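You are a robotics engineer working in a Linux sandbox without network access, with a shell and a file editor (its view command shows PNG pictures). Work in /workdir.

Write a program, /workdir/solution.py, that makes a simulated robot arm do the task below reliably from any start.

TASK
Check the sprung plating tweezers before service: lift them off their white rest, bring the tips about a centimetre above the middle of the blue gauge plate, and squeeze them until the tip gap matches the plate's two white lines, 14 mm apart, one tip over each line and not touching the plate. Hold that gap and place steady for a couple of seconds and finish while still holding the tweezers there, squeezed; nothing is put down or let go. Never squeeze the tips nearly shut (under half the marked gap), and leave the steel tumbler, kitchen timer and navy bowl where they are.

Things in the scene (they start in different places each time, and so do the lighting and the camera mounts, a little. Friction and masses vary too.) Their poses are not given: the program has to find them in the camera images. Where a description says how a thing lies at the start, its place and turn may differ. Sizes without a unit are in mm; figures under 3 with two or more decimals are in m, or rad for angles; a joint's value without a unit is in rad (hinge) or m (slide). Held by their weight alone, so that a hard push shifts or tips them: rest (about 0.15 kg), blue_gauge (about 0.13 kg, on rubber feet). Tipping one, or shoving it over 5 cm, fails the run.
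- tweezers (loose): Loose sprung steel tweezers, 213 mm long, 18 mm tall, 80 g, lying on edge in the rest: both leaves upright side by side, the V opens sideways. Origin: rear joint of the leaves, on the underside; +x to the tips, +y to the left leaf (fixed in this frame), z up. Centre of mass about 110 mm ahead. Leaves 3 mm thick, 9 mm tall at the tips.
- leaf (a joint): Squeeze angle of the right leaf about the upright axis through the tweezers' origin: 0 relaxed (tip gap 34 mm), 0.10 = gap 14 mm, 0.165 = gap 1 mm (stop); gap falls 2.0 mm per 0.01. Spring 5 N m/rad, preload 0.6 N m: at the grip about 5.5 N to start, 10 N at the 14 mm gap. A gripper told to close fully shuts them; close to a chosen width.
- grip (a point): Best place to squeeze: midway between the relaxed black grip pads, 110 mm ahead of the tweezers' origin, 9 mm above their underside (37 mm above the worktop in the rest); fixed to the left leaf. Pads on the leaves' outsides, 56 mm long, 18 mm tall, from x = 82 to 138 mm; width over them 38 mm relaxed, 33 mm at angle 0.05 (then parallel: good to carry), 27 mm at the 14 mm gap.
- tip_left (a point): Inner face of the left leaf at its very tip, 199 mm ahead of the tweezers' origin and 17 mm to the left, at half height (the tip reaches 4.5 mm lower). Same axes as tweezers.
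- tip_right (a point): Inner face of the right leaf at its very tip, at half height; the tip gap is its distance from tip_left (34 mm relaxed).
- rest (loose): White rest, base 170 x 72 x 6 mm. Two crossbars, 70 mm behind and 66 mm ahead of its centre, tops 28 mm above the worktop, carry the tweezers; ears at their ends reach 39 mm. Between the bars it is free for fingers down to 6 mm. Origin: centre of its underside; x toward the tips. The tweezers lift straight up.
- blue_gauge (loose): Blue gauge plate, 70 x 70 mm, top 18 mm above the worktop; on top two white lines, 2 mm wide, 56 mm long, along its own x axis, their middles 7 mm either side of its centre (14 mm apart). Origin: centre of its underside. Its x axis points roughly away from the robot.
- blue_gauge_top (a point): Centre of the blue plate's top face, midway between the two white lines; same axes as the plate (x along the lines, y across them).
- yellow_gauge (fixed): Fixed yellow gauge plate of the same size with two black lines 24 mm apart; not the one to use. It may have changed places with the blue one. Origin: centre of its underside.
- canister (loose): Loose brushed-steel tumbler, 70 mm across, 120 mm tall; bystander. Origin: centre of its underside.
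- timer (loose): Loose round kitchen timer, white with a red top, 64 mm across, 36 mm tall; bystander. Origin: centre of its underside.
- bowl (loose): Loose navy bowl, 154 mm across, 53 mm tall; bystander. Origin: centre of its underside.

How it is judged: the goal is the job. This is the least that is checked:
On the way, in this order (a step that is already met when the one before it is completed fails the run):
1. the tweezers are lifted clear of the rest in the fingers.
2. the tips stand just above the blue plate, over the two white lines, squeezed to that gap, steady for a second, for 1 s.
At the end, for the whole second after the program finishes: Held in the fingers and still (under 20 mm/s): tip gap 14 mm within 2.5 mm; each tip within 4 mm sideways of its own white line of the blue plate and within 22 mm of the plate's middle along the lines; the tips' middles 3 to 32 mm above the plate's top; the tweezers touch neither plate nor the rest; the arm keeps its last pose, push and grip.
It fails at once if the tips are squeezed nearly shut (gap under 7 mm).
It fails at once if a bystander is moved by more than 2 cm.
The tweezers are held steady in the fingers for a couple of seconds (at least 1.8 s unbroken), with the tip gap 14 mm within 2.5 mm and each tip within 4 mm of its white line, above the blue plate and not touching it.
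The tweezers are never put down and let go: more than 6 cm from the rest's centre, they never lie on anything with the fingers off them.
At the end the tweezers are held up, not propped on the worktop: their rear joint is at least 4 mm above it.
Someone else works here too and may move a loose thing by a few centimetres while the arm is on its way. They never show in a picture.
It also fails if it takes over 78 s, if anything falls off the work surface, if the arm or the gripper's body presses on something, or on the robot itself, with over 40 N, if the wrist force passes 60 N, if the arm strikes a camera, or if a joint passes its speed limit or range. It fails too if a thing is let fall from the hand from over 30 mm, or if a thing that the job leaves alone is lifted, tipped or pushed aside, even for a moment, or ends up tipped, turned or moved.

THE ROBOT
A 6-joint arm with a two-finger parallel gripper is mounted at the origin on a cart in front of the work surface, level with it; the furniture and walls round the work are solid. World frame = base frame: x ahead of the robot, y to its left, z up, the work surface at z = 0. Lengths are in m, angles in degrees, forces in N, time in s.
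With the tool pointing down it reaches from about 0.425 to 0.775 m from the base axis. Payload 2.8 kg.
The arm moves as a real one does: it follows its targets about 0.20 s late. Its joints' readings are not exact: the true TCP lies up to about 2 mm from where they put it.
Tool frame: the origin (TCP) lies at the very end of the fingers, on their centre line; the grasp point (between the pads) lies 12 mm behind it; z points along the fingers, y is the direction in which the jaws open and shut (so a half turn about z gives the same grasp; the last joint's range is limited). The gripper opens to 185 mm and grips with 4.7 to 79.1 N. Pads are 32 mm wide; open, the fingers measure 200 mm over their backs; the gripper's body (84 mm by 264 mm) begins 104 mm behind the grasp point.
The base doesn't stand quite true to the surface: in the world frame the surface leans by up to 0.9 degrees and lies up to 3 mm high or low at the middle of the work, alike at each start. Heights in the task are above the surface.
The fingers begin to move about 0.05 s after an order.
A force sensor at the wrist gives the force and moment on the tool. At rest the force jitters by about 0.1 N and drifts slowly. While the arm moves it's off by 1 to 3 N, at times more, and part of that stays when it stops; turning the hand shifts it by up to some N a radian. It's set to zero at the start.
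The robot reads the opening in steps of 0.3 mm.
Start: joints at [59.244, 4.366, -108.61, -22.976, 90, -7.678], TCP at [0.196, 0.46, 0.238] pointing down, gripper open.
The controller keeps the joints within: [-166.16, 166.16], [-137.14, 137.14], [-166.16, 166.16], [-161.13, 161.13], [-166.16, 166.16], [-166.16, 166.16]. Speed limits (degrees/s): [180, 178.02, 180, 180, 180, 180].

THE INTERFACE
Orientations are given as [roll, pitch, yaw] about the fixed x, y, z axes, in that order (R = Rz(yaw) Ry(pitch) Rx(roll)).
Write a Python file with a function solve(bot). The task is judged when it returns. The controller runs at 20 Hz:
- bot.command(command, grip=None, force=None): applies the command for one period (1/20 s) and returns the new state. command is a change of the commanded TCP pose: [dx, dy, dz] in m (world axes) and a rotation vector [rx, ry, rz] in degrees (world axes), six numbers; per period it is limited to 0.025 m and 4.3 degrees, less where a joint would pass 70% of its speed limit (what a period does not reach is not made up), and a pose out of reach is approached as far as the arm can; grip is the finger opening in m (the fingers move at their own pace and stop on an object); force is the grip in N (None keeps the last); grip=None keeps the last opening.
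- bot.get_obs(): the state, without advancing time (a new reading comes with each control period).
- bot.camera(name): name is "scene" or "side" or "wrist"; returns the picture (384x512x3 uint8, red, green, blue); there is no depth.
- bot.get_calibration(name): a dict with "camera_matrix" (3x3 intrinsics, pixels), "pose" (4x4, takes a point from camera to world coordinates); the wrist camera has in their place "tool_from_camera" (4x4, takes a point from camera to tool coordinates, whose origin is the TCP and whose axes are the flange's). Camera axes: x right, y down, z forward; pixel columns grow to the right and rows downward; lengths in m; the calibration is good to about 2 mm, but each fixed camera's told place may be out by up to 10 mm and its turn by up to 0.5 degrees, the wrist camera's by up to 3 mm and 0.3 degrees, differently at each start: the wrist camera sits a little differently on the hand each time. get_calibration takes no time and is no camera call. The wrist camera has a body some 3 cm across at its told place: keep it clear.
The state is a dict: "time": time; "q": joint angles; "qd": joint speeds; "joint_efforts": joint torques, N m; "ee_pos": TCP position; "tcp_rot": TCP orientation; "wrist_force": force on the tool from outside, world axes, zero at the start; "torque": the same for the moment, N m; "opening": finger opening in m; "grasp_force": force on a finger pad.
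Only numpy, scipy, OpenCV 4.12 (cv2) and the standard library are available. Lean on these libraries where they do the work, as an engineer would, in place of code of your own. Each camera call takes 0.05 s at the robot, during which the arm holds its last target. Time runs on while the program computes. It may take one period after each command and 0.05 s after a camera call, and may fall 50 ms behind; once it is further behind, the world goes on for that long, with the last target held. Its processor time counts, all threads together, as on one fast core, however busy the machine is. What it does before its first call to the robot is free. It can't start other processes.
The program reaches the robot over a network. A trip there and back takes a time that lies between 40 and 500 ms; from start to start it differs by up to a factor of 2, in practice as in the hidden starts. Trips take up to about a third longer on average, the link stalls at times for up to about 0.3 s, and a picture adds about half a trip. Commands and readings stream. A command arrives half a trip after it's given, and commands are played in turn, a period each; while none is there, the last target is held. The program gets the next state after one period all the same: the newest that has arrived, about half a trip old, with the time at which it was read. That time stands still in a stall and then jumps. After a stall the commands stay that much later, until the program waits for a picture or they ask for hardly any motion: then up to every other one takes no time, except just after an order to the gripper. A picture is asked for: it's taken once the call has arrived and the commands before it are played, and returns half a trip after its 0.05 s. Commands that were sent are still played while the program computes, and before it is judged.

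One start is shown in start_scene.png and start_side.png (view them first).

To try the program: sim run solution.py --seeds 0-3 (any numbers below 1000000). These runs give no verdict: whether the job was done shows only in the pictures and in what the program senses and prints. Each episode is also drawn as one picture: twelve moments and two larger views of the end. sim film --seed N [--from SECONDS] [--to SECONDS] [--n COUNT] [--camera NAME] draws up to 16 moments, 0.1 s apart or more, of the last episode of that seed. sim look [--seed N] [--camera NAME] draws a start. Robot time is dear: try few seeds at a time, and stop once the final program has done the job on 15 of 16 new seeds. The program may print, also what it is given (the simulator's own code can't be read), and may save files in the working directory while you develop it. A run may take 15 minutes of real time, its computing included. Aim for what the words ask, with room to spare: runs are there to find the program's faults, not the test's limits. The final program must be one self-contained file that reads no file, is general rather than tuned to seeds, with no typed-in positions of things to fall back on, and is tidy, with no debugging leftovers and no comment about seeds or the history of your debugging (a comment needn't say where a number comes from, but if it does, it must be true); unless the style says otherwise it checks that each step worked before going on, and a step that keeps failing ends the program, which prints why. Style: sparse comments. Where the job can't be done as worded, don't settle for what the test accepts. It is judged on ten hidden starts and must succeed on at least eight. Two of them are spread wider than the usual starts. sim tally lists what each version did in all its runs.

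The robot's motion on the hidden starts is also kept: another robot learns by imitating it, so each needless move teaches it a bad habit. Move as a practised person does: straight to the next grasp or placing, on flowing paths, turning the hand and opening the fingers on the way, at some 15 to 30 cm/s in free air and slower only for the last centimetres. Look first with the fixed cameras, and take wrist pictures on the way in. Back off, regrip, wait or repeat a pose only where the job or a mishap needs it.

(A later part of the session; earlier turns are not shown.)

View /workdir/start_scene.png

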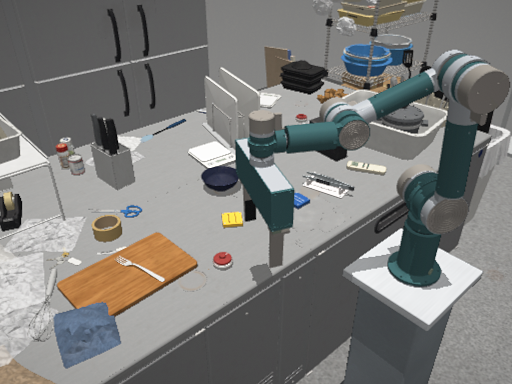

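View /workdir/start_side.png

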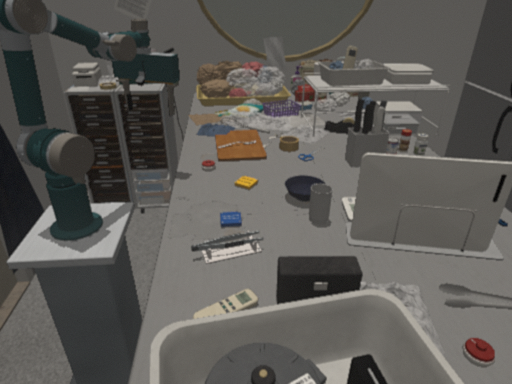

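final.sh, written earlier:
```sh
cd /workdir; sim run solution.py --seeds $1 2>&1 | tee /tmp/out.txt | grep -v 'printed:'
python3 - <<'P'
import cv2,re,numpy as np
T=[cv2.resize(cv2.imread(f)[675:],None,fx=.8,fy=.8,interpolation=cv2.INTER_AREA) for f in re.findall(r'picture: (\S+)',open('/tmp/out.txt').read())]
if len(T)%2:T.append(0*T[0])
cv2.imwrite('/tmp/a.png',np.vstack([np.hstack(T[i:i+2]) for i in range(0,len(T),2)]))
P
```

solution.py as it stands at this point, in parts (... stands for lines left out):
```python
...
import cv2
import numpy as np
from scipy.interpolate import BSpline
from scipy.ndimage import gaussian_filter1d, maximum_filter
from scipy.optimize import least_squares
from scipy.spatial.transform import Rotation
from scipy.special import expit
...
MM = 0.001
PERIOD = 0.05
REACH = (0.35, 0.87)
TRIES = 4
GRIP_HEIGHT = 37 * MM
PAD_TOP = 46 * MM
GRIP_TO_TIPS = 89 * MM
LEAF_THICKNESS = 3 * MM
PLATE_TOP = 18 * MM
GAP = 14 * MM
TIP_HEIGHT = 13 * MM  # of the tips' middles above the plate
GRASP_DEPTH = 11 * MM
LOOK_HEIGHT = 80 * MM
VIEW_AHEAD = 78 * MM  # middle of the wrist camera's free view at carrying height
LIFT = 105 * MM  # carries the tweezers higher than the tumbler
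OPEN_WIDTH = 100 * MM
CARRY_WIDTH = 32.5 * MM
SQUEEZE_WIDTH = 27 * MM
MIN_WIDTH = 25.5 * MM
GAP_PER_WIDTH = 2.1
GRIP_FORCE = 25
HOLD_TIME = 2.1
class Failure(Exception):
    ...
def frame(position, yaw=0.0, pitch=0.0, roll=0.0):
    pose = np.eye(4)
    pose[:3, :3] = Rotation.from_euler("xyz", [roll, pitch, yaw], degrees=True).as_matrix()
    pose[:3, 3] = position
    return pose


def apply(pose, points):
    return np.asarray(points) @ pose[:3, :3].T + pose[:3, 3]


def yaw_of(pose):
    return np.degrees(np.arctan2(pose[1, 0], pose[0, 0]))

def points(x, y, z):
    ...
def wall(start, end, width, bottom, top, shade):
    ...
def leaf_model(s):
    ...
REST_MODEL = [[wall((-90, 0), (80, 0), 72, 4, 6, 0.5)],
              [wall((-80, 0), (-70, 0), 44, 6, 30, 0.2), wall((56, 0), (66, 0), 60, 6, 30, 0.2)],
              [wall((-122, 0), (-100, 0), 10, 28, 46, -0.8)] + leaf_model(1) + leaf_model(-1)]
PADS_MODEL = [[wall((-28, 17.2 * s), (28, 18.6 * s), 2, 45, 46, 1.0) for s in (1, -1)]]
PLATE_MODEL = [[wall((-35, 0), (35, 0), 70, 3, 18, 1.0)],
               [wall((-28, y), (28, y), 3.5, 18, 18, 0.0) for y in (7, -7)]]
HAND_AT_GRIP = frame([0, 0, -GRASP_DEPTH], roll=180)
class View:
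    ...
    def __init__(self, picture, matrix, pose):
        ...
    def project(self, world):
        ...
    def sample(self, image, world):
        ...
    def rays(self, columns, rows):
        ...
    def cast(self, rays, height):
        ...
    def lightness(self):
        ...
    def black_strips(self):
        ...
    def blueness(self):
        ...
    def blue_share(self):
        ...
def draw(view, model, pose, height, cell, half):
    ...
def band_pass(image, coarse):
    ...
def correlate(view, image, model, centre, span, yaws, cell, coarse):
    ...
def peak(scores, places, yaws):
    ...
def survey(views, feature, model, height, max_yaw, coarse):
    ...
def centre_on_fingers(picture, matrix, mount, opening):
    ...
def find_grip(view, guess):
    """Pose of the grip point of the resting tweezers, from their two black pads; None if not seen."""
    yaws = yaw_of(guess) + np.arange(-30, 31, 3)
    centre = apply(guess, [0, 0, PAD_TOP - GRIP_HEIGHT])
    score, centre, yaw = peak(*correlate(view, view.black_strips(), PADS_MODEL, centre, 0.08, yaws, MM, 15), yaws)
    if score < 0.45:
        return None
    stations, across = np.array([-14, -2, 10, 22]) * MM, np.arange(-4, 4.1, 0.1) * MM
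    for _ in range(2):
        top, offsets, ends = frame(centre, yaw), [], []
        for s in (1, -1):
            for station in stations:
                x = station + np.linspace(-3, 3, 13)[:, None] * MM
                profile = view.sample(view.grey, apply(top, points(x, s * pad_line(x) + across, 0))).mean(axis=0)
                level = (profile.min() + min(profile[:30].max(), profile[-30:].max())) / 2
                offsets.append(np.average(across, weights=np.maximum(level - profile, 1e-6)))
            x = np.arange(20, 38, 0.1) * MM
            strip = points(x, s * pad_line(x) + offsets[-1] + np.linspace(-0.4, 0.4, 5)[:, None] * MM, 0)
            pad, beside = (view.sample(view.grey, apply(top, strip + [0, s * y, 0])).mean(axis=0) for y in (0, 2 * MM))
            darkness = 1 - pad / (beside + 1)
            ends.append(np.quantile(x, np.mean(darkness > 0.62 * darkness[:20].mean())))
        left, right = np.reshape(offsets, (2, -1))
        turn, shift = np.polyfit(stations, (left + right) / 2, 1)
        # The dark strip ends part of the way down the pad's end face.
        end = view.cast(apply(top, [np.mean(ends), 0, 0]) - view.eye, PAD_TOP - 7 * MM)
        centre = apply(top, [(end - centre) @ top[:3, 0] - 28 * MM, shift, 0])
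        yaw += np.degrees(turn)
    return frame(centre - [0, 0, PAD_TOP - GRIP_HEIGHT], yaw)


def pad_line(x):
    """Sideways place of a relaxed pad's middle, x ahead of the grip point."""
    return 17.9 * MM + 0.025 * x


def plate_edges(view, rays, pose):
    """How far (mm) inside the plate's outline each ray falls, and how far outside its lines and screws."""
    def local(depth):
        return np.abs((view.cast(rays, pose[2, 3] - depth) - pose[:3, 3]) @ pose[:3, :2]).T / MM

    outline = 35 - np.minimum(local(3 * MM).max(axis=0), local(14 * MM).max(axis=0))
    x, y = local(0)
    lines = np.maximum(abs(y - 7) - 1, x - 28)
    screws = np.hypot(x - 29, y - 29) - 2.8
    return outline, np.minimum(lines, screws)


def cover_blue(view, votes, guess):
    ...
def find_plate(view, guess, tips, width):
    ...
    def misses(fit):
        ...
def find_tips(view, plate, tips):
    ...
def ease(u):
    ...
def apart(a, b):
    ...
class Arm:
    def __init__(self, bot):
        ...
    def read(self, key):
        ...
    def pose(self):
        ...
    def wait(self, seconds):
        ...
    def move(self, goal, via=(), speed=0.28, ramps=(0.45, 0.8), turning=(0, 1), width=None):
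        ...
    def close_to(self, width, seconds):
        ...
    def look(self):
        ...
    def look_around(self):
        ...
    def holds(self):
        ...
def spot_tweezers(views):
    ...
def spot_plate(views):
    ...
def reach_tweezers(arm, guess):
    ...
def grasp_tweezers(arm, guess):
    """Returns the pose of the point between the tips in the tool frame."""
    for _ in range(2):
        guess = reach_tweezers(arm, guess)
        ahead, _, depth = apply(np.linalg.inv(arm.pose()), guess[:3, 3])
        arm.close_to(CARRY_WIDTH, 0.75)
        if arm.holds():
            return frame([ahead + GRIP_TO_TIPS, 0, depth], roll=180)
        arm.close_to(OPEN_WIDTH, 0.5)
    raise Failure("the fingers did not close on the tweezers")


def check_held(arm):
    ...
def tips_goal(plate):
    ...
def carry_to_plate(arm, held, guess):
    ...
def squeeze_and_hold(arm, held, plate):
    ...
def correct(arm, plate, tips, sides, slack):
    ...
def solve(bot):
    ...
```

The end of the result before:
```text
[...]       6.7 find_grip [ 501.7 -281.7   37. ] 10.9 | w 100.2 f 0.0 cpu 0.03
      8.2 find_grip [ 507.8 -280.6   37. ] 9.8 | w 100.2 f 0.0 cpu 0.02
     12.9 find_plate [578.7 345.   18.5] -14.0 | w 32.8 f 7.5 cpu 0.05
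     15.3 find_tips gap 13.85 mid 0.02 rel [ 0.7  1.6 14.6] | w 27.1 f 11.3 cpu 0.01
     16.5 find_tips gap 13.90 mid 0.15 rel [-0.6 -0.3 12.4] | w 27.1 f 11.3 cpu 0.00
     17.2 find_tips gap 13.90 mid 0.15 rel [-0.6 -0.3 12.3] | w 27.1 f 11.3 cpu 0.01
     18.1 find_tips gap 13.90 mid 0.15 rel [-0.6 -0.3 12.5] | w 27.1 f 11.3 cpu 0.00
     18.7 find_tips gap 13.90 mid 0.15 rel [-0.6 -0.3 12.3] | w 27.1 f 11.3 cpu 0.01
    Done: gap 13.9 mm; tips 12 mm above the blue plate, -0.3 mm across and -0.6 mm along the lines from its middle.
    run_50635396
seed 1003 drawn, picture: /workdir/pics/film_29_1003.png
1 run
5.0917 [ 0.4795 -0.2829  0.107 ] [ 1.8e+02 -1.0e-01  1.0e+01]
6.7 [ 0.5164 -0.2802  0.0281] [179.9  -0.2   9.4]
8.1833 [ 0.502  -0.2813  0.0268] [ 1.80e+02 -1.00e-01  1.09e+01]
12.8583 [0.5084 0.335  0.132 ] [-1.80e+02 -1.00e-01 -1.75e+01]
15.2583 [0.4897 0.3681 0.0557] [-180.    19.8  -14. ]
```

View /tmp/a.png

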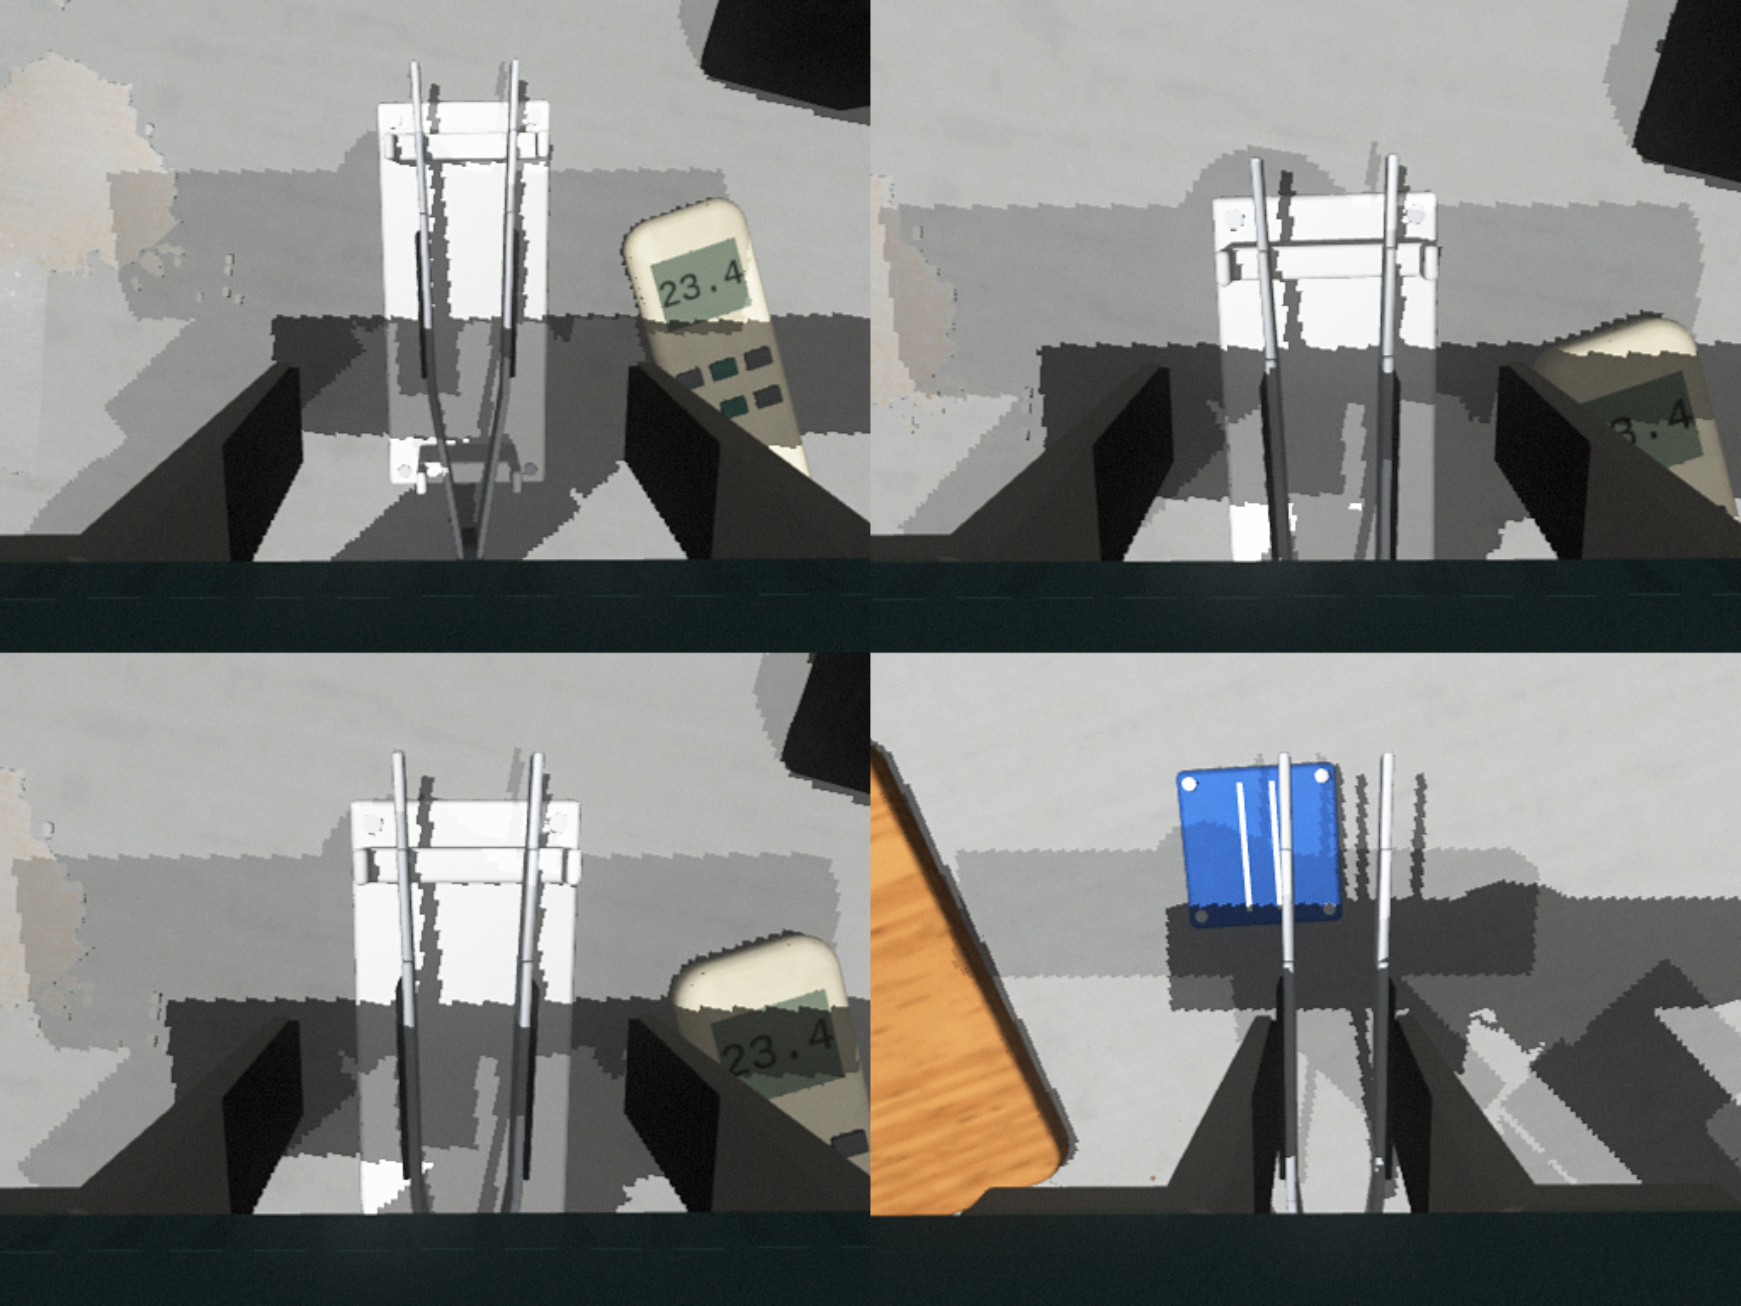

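```bash
cd /workdir; cat > dev/t3.py <<'E'
import sys,pickle; sys.path.insert(0,'.')
from solution import *
np.set_printoptions(precision=1,suppress=True); T=[]
for n in '55716560 59823073 59868467 55806779 57859384 60543803 50635396'.split():
    r=pickle.load(open(f'data/run_{n}.pkl','rb')); ref=None
    for f,i,K,P,a,res in [c for c in r['calls'] if c[0]=='find_grip']:
        g=a[0].copy(); g[2,3]=GRIP_HEIGHT; im=r['pics'][i][1]; v=View(im,K,P); old=find_grip(v,g)
        if ref is None: ref=old if n!='50635396' else frame([.502,-.2817,.037],10.9)
        yaws=yaw_of(g)+np.arange(-30,31,3); B=v.black_strips()
        s,c,y=peak(*correlate(v,B,PADS_MODEL,apply(g,[0,0,.009]),.08,yaws,MM,15),yaws)
        ys=y+np.arange(-2,2.1,.5); s2,c2,y2=peak(*correlate(v,B,PADS_MODEL,c,.005,ys,.3*MM,45),ys)
        L=lambda p:apply(np.linalg.inv(ref),p)[:2]*1e3
        print(n,'now',L(old[:3,3]),'%.1f'%yaw_of(old),'| coarse %.2f'%s,L(c),'%.1f'%y,'| fine %.2f'%s2,L(c2),'%.1f'%y2)
        if n=='50635396':
            G=apply(ref,points(np.arange(-45,60,.125)*MM,np.arange(-25,25,.125)[:,None]*MM,.009))
            T.append(np.hstack([v.sample(im,G)[...,::-1],np.dstack([(v.sample(B,G)*150).clip(0,255).astype('u1')]*3)]))
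cv2.imwrite('/tmp/a.png',np.vstack(T))
E
python3 dev/t3.py
```

View /tmp/a.png

```text
55716560 now [ 0. -0.] -26.7 | coarse 0.90 [0.1 0. ] -27.5 | fine 0.91 [0.1 0. ] -26.5
55716560 now [-0.7  0.4] -26.6 | coarse 0.89 [-0.7  0.5] -26.7 | fine 0.89 [-1.   0.3] -26.7
59823073 now [-0. -0.] 44.3 | coarse 0.77 [-0.6  0.1] 45.5 | fine 0.85 [-0.2  0.1] 44.0
59823073 now [-0.2  1. ] 44.0 | coarse 0.81 [0.1 0.7] 44.3 | fine 0.84 [-0.2  0.9] 43.8
59868467 now [-0.  0.] 2.5 | coarse 0.87 [-0.7 -0.5] 1.8 | fine 0.89 [-0.1 -0.2] 2.3
59868467 now [-0.3  1.4] 2.4 | coarse 0.88 [-0.8  1. ] 2.5 | fine 0.90 [-0.5  1.3] 2.5
55806779 now [0. 0.] 48.9 | coarse 0.91 [1.1 0.1] 50.0 | fine 0.93 [ 0. -0.] 49.0
55806779 now [0.4 0.7] 48.6 | coarse 0.89 [1.  0.7] 48.9 | fine 0.88 [0.1 0.7] 48.9
57859384 now [0. 0.] -22.5 | coarse 0.91 [-0.3  0. ] -21.7 | fine 0.91 [ 0.4 -0. ] -22.7
57859384 now [-0.6  0.4] -22.4 | coarse 0.92 [-0.6  0.5] -22.4 | fine 0.91 [0.  0.5] -22.4
60543803 now [0. 0.] 27.8 | coarse 0.90 [-0.6  0.4] 27.4 | fine 0.90 [-0.3  0.2] 27.9
60543803 now [0.  0.5] 27.9 | coarse 0.87 [0.8 0.8] 27.8 | fine 0.88 [-0.5  0.9] 27.8
50635396 now [13.1 -0.6] 9.4 | coarse 0.77 [-1.2 -0.2] 10.0 | fine 0.81 [-0.3 -0.1] 11.0
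50635396 now [-0.3  0.1] 10.9 | coarse 0.76 [ 0.  -0.1] 12.4 | fine 0.81 [ 1.2 -0. ] 10.9
50635396 now [ 5.9 -0. ] 9.8 | coarse 0.73 [ 0.7 -0.1] 10.9 | fine 0.77 [-0.2  0. ] 10.9
```

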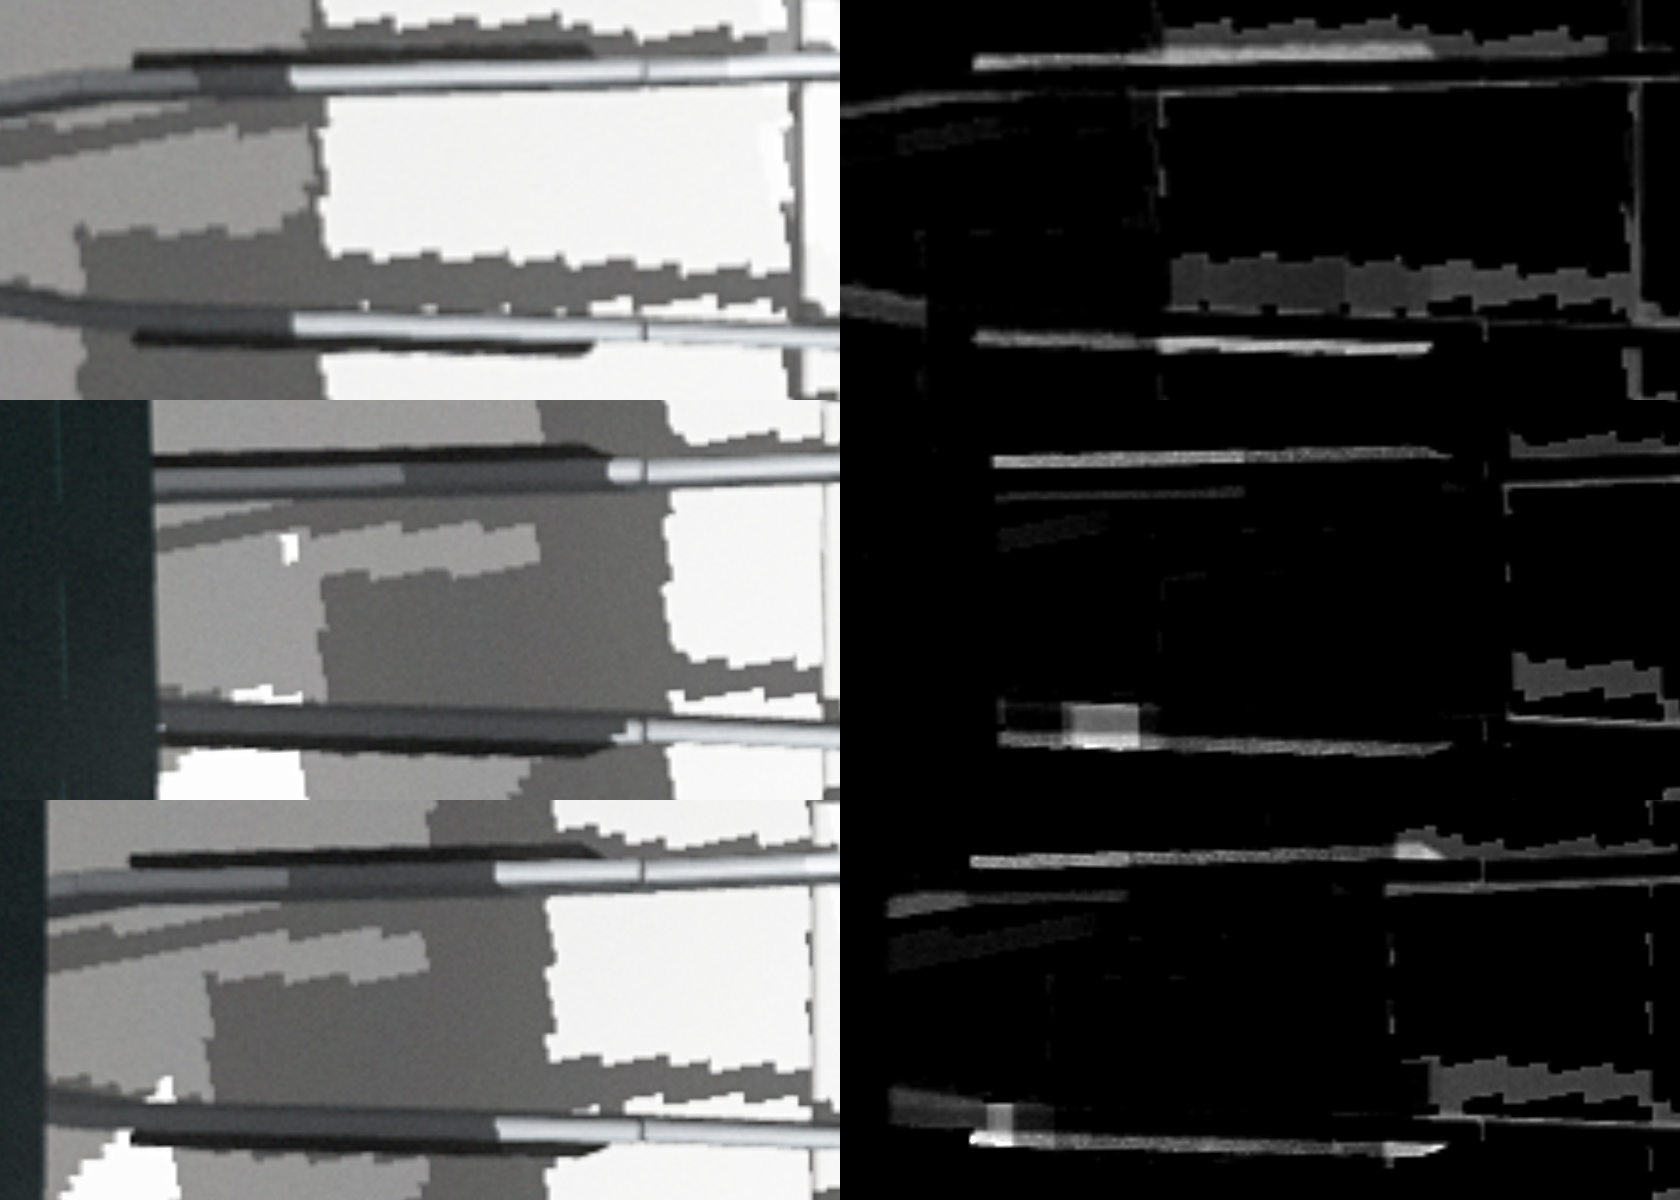

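```bash
cd /workdir; python3 - <<'E'
s=open('solution.py').read()
a=s.index("    yaws = yaw_of(guess) + np.arange(-30, 31, 3)");b=s.index("def plate_edges")
s=s[:a]+'''    strips = view.black_strips()
    centre, yaw = np.array([*guess[:2, 3], PAD_TOP]), yaw_of(guess)
    for span, turn, cell, coarse in ((80 * MM, 30, MM, 15), (5 * MM, 3, 0.3 * MM, 45)):
        yaws = yaw + np.linspace(-turn, turn, 21)
        score, centre, yaw = peak(*correlate(view, strips, PADS_MODEL, centre, span, yaws, cell, coarse), yaws)
        if score < 0.45:
            return None
    return frame([*centre[:2], GRIP_HEIGHT], yaw)


'''+s[b:]
s=s.replace("        if arm.holds():\n            return frame","        if arm.holds():\n            arm.target = arm.pose()  # the arm is at rest, so this takes up its steady sag\n            return frame")
s=s.replace("def apply(pose, points):\n    return np.asarray(points)","def apply(pose, local):\n    return np.asarray(local)")
open('solution.py','w').write(s)
E
sed -i "s/60543803'/60543803 50635396'/" dev/stress.py; OMP_NUM_THREADS=1 python3 dev/stress.py
```

```text
good/none/bad {('find_grip', 0): [140, 0, 0], ('find_grip', 1): [140, 0, 0], ('find_plate', 0): [140, 0, 0], ('find_plate', 1): [140, 0, 0]}
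```

```bash
cd /workdir; sim run solution.py --seeds 1003 | head -4; bash dev/final.sh 2000-2003
```

View /tmp/a.png

```text
seed 1003: ran (18.1 s, 0.84 s of it while the program computed)
  peaks (forces smoothed over 0.04 s; joint_speed as a share of its limit): {'wrist_N': 1.94, 'joint_speed': 0.32}; upsets: ['blue_gauge was moved 34 mm at 10.0 s']
  printed:
    Done: gap 14.0 mm; tips 13 mm above the blue plate, +0.8 mm across and +0.2 mm along the lines from its middle.
seed 2000: ran (17.56 s, 0.75 s of it while the program computed)
  peaks (forces smoothed over 0.04 s; joint_speed as a share of its limit): {'wrist_N': 2.12, 'joint_speed': 0.46}; upsets: ['blue_gauge was moved 18 mm at 3.1 s']
    Done: gap 14.3 mm; tips 13 mm above the blue plate, -0.0 mm across and +0.6 mm along the lines from its middle.
seed 2001: ran (16.52 s, 0.74 s of it while the program computed)
  peaks (forces smoothed over 0.04 s; joint_speed as a share of its limit): {'wrist_N': 2.07, 'joint_speed': 0.43}
    Done: gap 13.8 mm; tips 12 mm above the blue plate, -0.5 mm across and +0.0 mm along the lines from its middle.
seed 2002: ran (16.63 s, 0.77 s of it while the program computed)
  peaks (forces smoothed over 0.04 s; joint_speed as a share of its limit): {'wrist_N': 2.12, 'joint_speed': 0.4}
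    Done: gap 14.1 mm; tips 14 mm above the blue plate, +0.8 mm across and -0.1 mm along the lines from its middle.
seed 2003: ran (15.9 s, 0.85 s of it while the program computed)
  peaks (forces smoothed over 0.04 s; joint_speed as a share of its limit): {'wrist_N': 2.25, 'joint_speed': 0.49}
    Done: gap 13.9 mm; tips 13 mm above the blue plate, +0.3 mm across and -0.2 mm along the lines from its middle.
seed 2000 drawn, picture: /workdir/pics/film_34_2000.png
seed 2001 drawn, picture: /workdir/pics/film_34_2001.png
seed 2002 drawn, picture: /workdir/pics/film_34_2002.png
seed 2003 drawn, picture: /workdir/pics/film_34_2003.png
4 run
```

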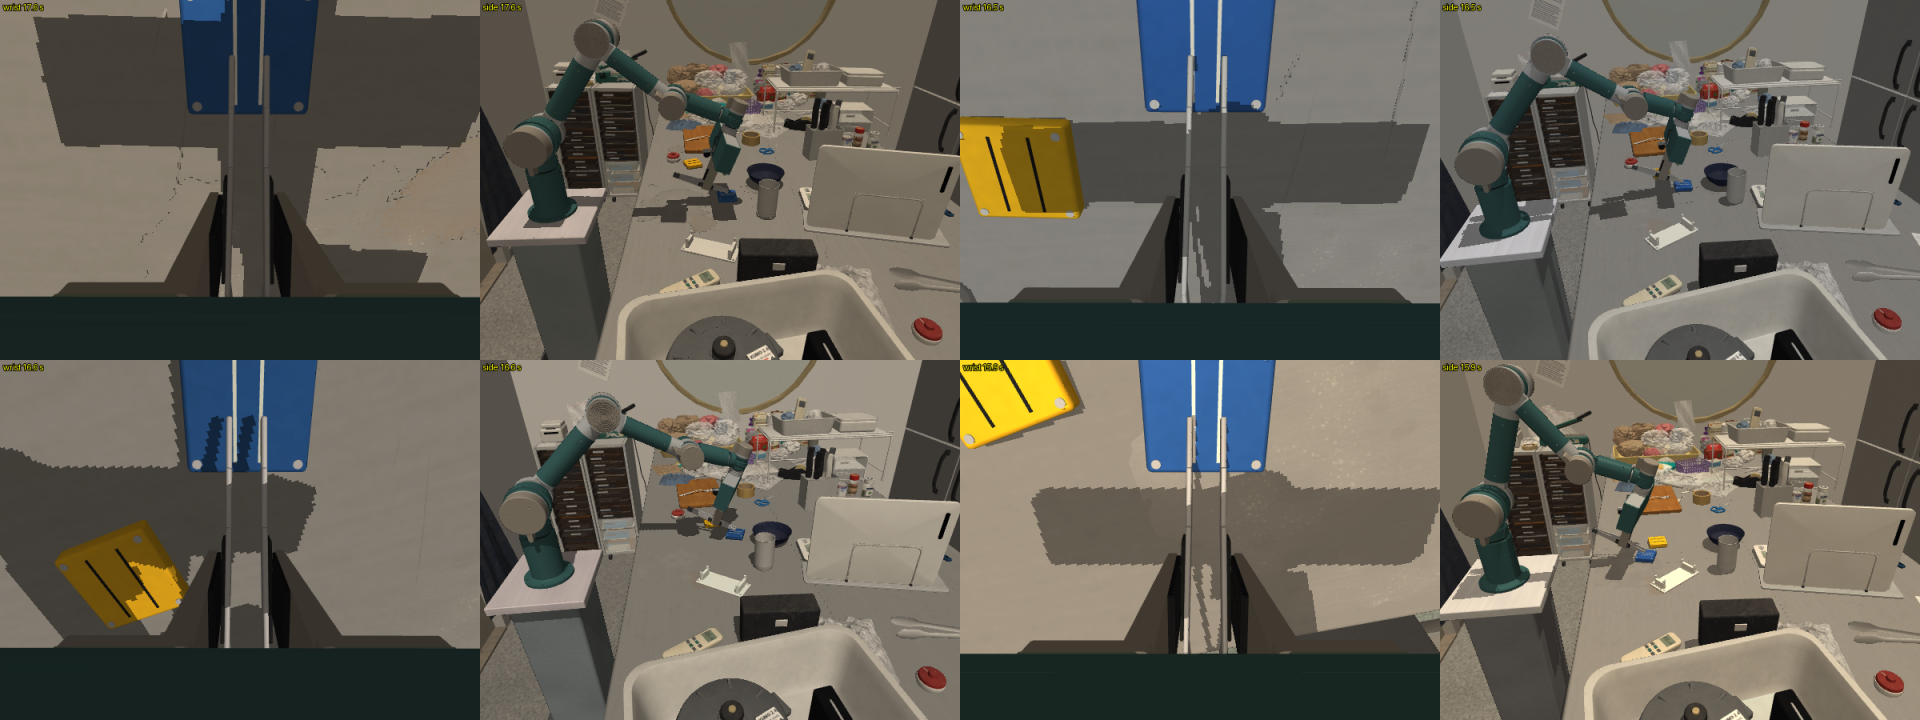

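```bash
cd /workdir; bash dev/final.sh 2004-2009; cp /tmp/a.png /tmp/b.png; [ $(grep -c Done: /tmp/out.txt) = 6 ] && bash dev/final.sh 2010-2015; sim tally | tail -2
```

View /tmp/b.png

View /tmp/a.png

```text
seed 2004: ran (17.86 s, 0.79 s of it while the program computed)
  peaks (forces smoothed over 0.04 s; joint_speed as a share of its limit): {'wrist_N': 1.95, 'joint_speed': 0.43}; upsets: ['blue_gauge was moved 35 mm at 10.4 s']
    Done: gap 14.0 mm; tips 14 mm above the blue plate, +0.4 mm across and +0.6 mm along the lines from its middle.
seed 2005: ran (16.6 s, 0.89 s of it while the program computed)
  peaks (forces smoothed over 0.04 s; joint_speed as a share of its limit): {'wrist_N': 2.0, 'joint_speed': 0.43}; upsets: ['blue_gauge was moved 27 mm at 3.3 s']
    Done: gap 14.2 mm; tips 15 mm above the blue plate, +0.2 mm across and +0.7 mm along the lines from its middle.
seed 2006: ran (16.95 s, 0.89 s of it while the program computed)
  peaks (forces smoothed over 0.04 s; joint_speed as a share of its limit): {'wrist_N': 1.98, 'joint_speed': 0.32}; upsets: ['blue_gauge was moved 24 mm at 9.1 s']
    Done: gap 14.0 mm; tips 13 mm above the blue plate, +1.1 mm across and -0.1 mm along the lines from its middle.
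seed 2007: ran (17.74 s, 0.82 s of it while the program computed)
  peaks (forces smoothed over 0.04 s; joint_speed as a share of its limit): {'wrist_N': 2.09, 'joint_speed': 0.39}; upsets: ['blue_gauge was moved 34 mm at 3.2 s']
    Done: gap 14.2 mm; tips 13 mm above the blue plate, +0.6 mm across and +0.4 mm along the lines from its middle.
seed 2008: ran (16.93 s, 0.85 s of it while the program computed)
  peaks (forces smoothed over 0.04 s; joint_speed as a share of its limit): {'wrist_N': 2.15, 'joint_speed': 0.35}
    Done: gap 14.1 mm; tips 13 mm above the blue plate, +0.9 mm across and -0.3 mm along the lines from its middle.
seed 2009: ran (17.57 s, 0.81 s of it while the program computed)
  peaks (forces smoothed over 0.04 s; joint_speed as a share of its limit): {'wrist_N': 2.09, 'joint_speed': 0.35}; upsets: ['blue_gauge was moved 31 mm at 3.4 s']
    Done: gap 14.1 mm; tips 13 mm above the blue plate, -0.0 mm across and -0.2 mm along the lines from its middle.
seed 2004 drawn, picture: /workdir/pics/film_40_2004.png
seed 2005 drawn, picture: /workdir/pics/film_40_2005.png
seed 2006 drawn, picture: /workdir/pics/film_40_2006.png
seed 2007 drawn, picture: /workdir/pics/film_40_2007.png
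seed 2008 drawn, picture: /workdir/pics/film_40_2008.png
seed 2009 drawn, picture: /workdir/pics/film_40_2009.png
6 run
seed 2010: ran (15.72 s, 0.64 s of it while the program computed)
  peaks (forces smoothed over 0.04 s; joint_speed as a share of its limit): {'wrist_N': 1.99, 'joint_speed': 0.44}
    Done: gap 14.1 mm; tips 14 mm above the blue plate, +1.0 mm across and +0.6 mm along the lines from its middle.
seed 2011: ran (16.59 s, 0.77 s of it while the program computed)
  peaks (forces smoothed over 0.04 s; joint_speed as a share of its limit): {'wrist_N': 2.36, 'joint_speed': 0.47}; upsets: ['blue_gauge was moved 30 mm at 3.8 s']
    Done: gap 14.2 mm; tips 14 mm above the blue plate, +0.9 mm across and +0.6 mm along the lines from its middle.
seed 2012: ran (16.28 s, 0.78 s of it while the program computed)
  peaks (forces smoothed over 0.04 s; joint_speed as a share of its limit): {'wrist_N': 2.04, 'joint_speed': 0.42}
    Done: gap 14.0 mm; tips 13 mm above the blue plate, +1.1 mm across and +0.2 mm along the lines from its middle.
seed 2013: ran (16.29 s, 0.8 s of it while the program computed)
  peaks (forces smoothed over 0.04 s; joint_speed as a share of its limit): {'wrist_N': 2.62, 'joint_speed': 0.42}; upsets: ['blue_gauge was moved 24 mm at 3.4 s']
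    Done: gap 14.3 mm; tips 14 mm above the blue plate, -0.4 mm across and +1.3 mm along the lines from its middle.
seed 2014: ran (16.97 s, 0.79 s of it while the program computed)
  peaks (forces smoothed over 0.04 s; joint_speed as a share of its limit): {'wrist_N': 1.9, 'joint_speed': 0.38}; upsets: ['blue_gauge was moved 28 mm at 9.3 s']
    Done: gap 14.2 mm; tips 13 mm above the blue plate, +1.0 mm across and +0.8 mm along the lines from its middle.
seed 2015: ran (17.41 s, 0.81 s of it while the program computed)
  peaks (forces smoothed over 0.04 s; joint_speed as a share of its limit): {'wrist_N': 2.21, 'joint_speed': 0.4}; upsets: ['blue_gauge was moved 31 mm at 9.7 s']
    Done: gap 13.9 mm; tips 12 mm above the blue plate, +0.6 mm across and +0.2 mm along the lines from its middle.
seed 2010 drawn, picture: /workdir/pics/film_46_2010.png
seed 2011 drawn, picture: /workdir/pics/film_46_2011.png
seed 2012 drawn, picture: /workdir/pics/film_46_2012.png
seed 2013 drawn, picture: /workdir/pics/film_46_2013.png
seed 2014 drawn, picture: /workdir/pics/film_46_2014.png
seed 2015 drawn, picture: /workdir/pics/film_46_2015.png
6 run
version 9, dev/dbg.py: 1 runs, on seeds 1003; peak wrist force 2 N, highest fall 0 mm, largest shift of a thing to be left alone 0 mm
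version 10, solution.py as it stands: 17 runs, on seeds 1003,2000-2015; peak wrist force 3 N, highest fall 0 mm, largest shift of a thing to be left alone 0 mm
```

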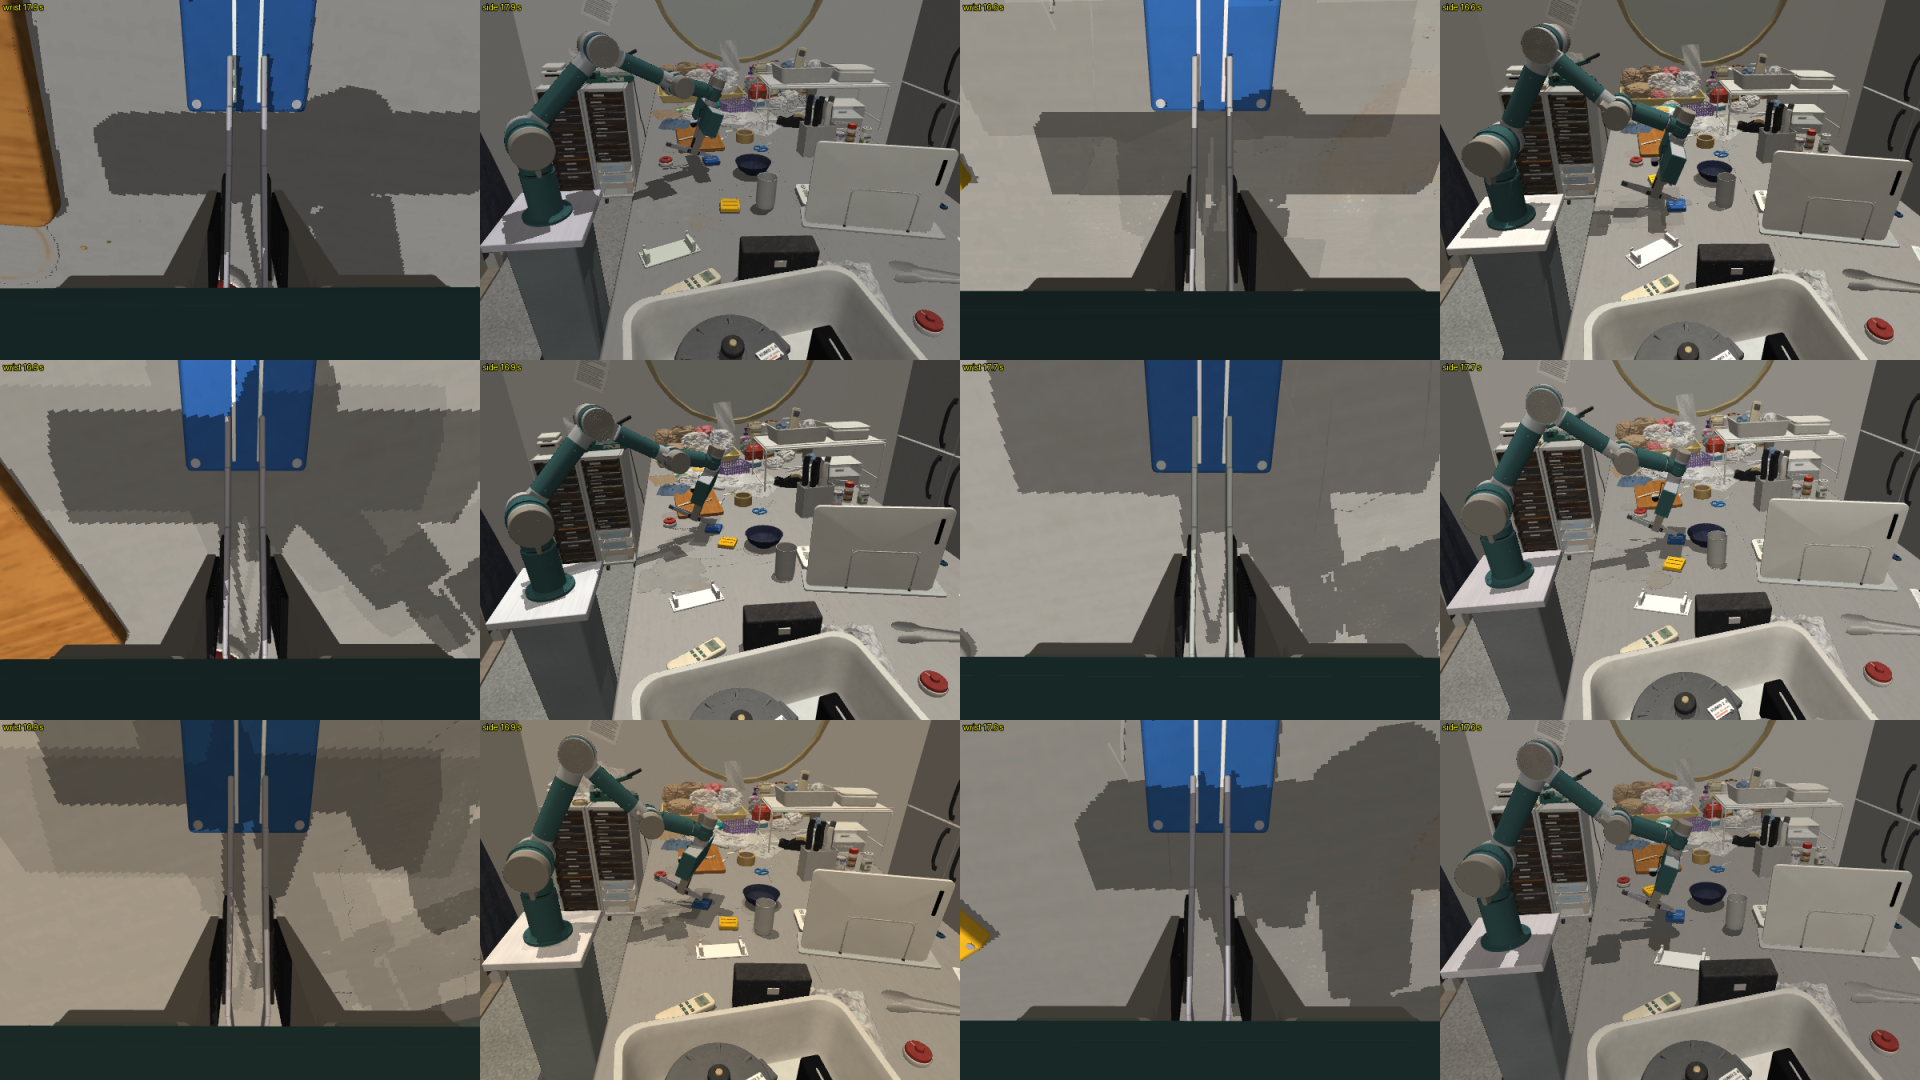

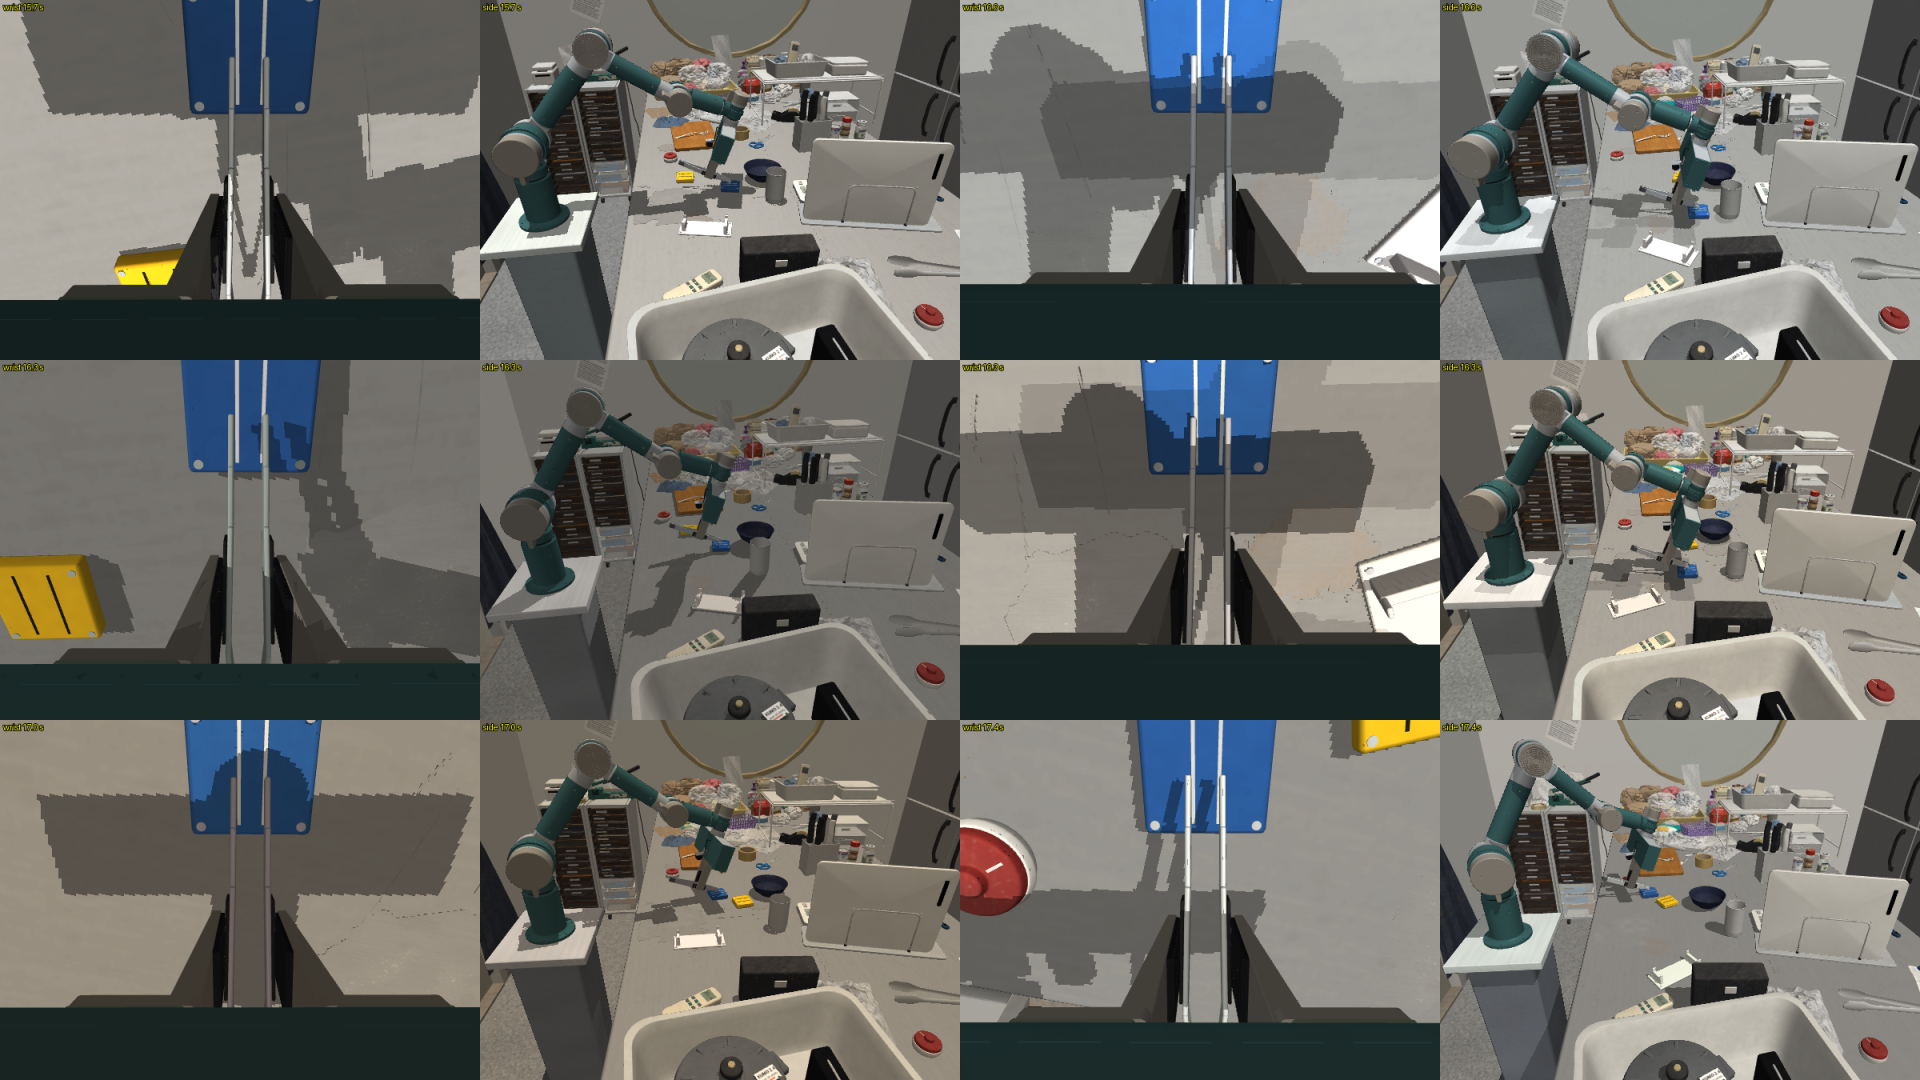

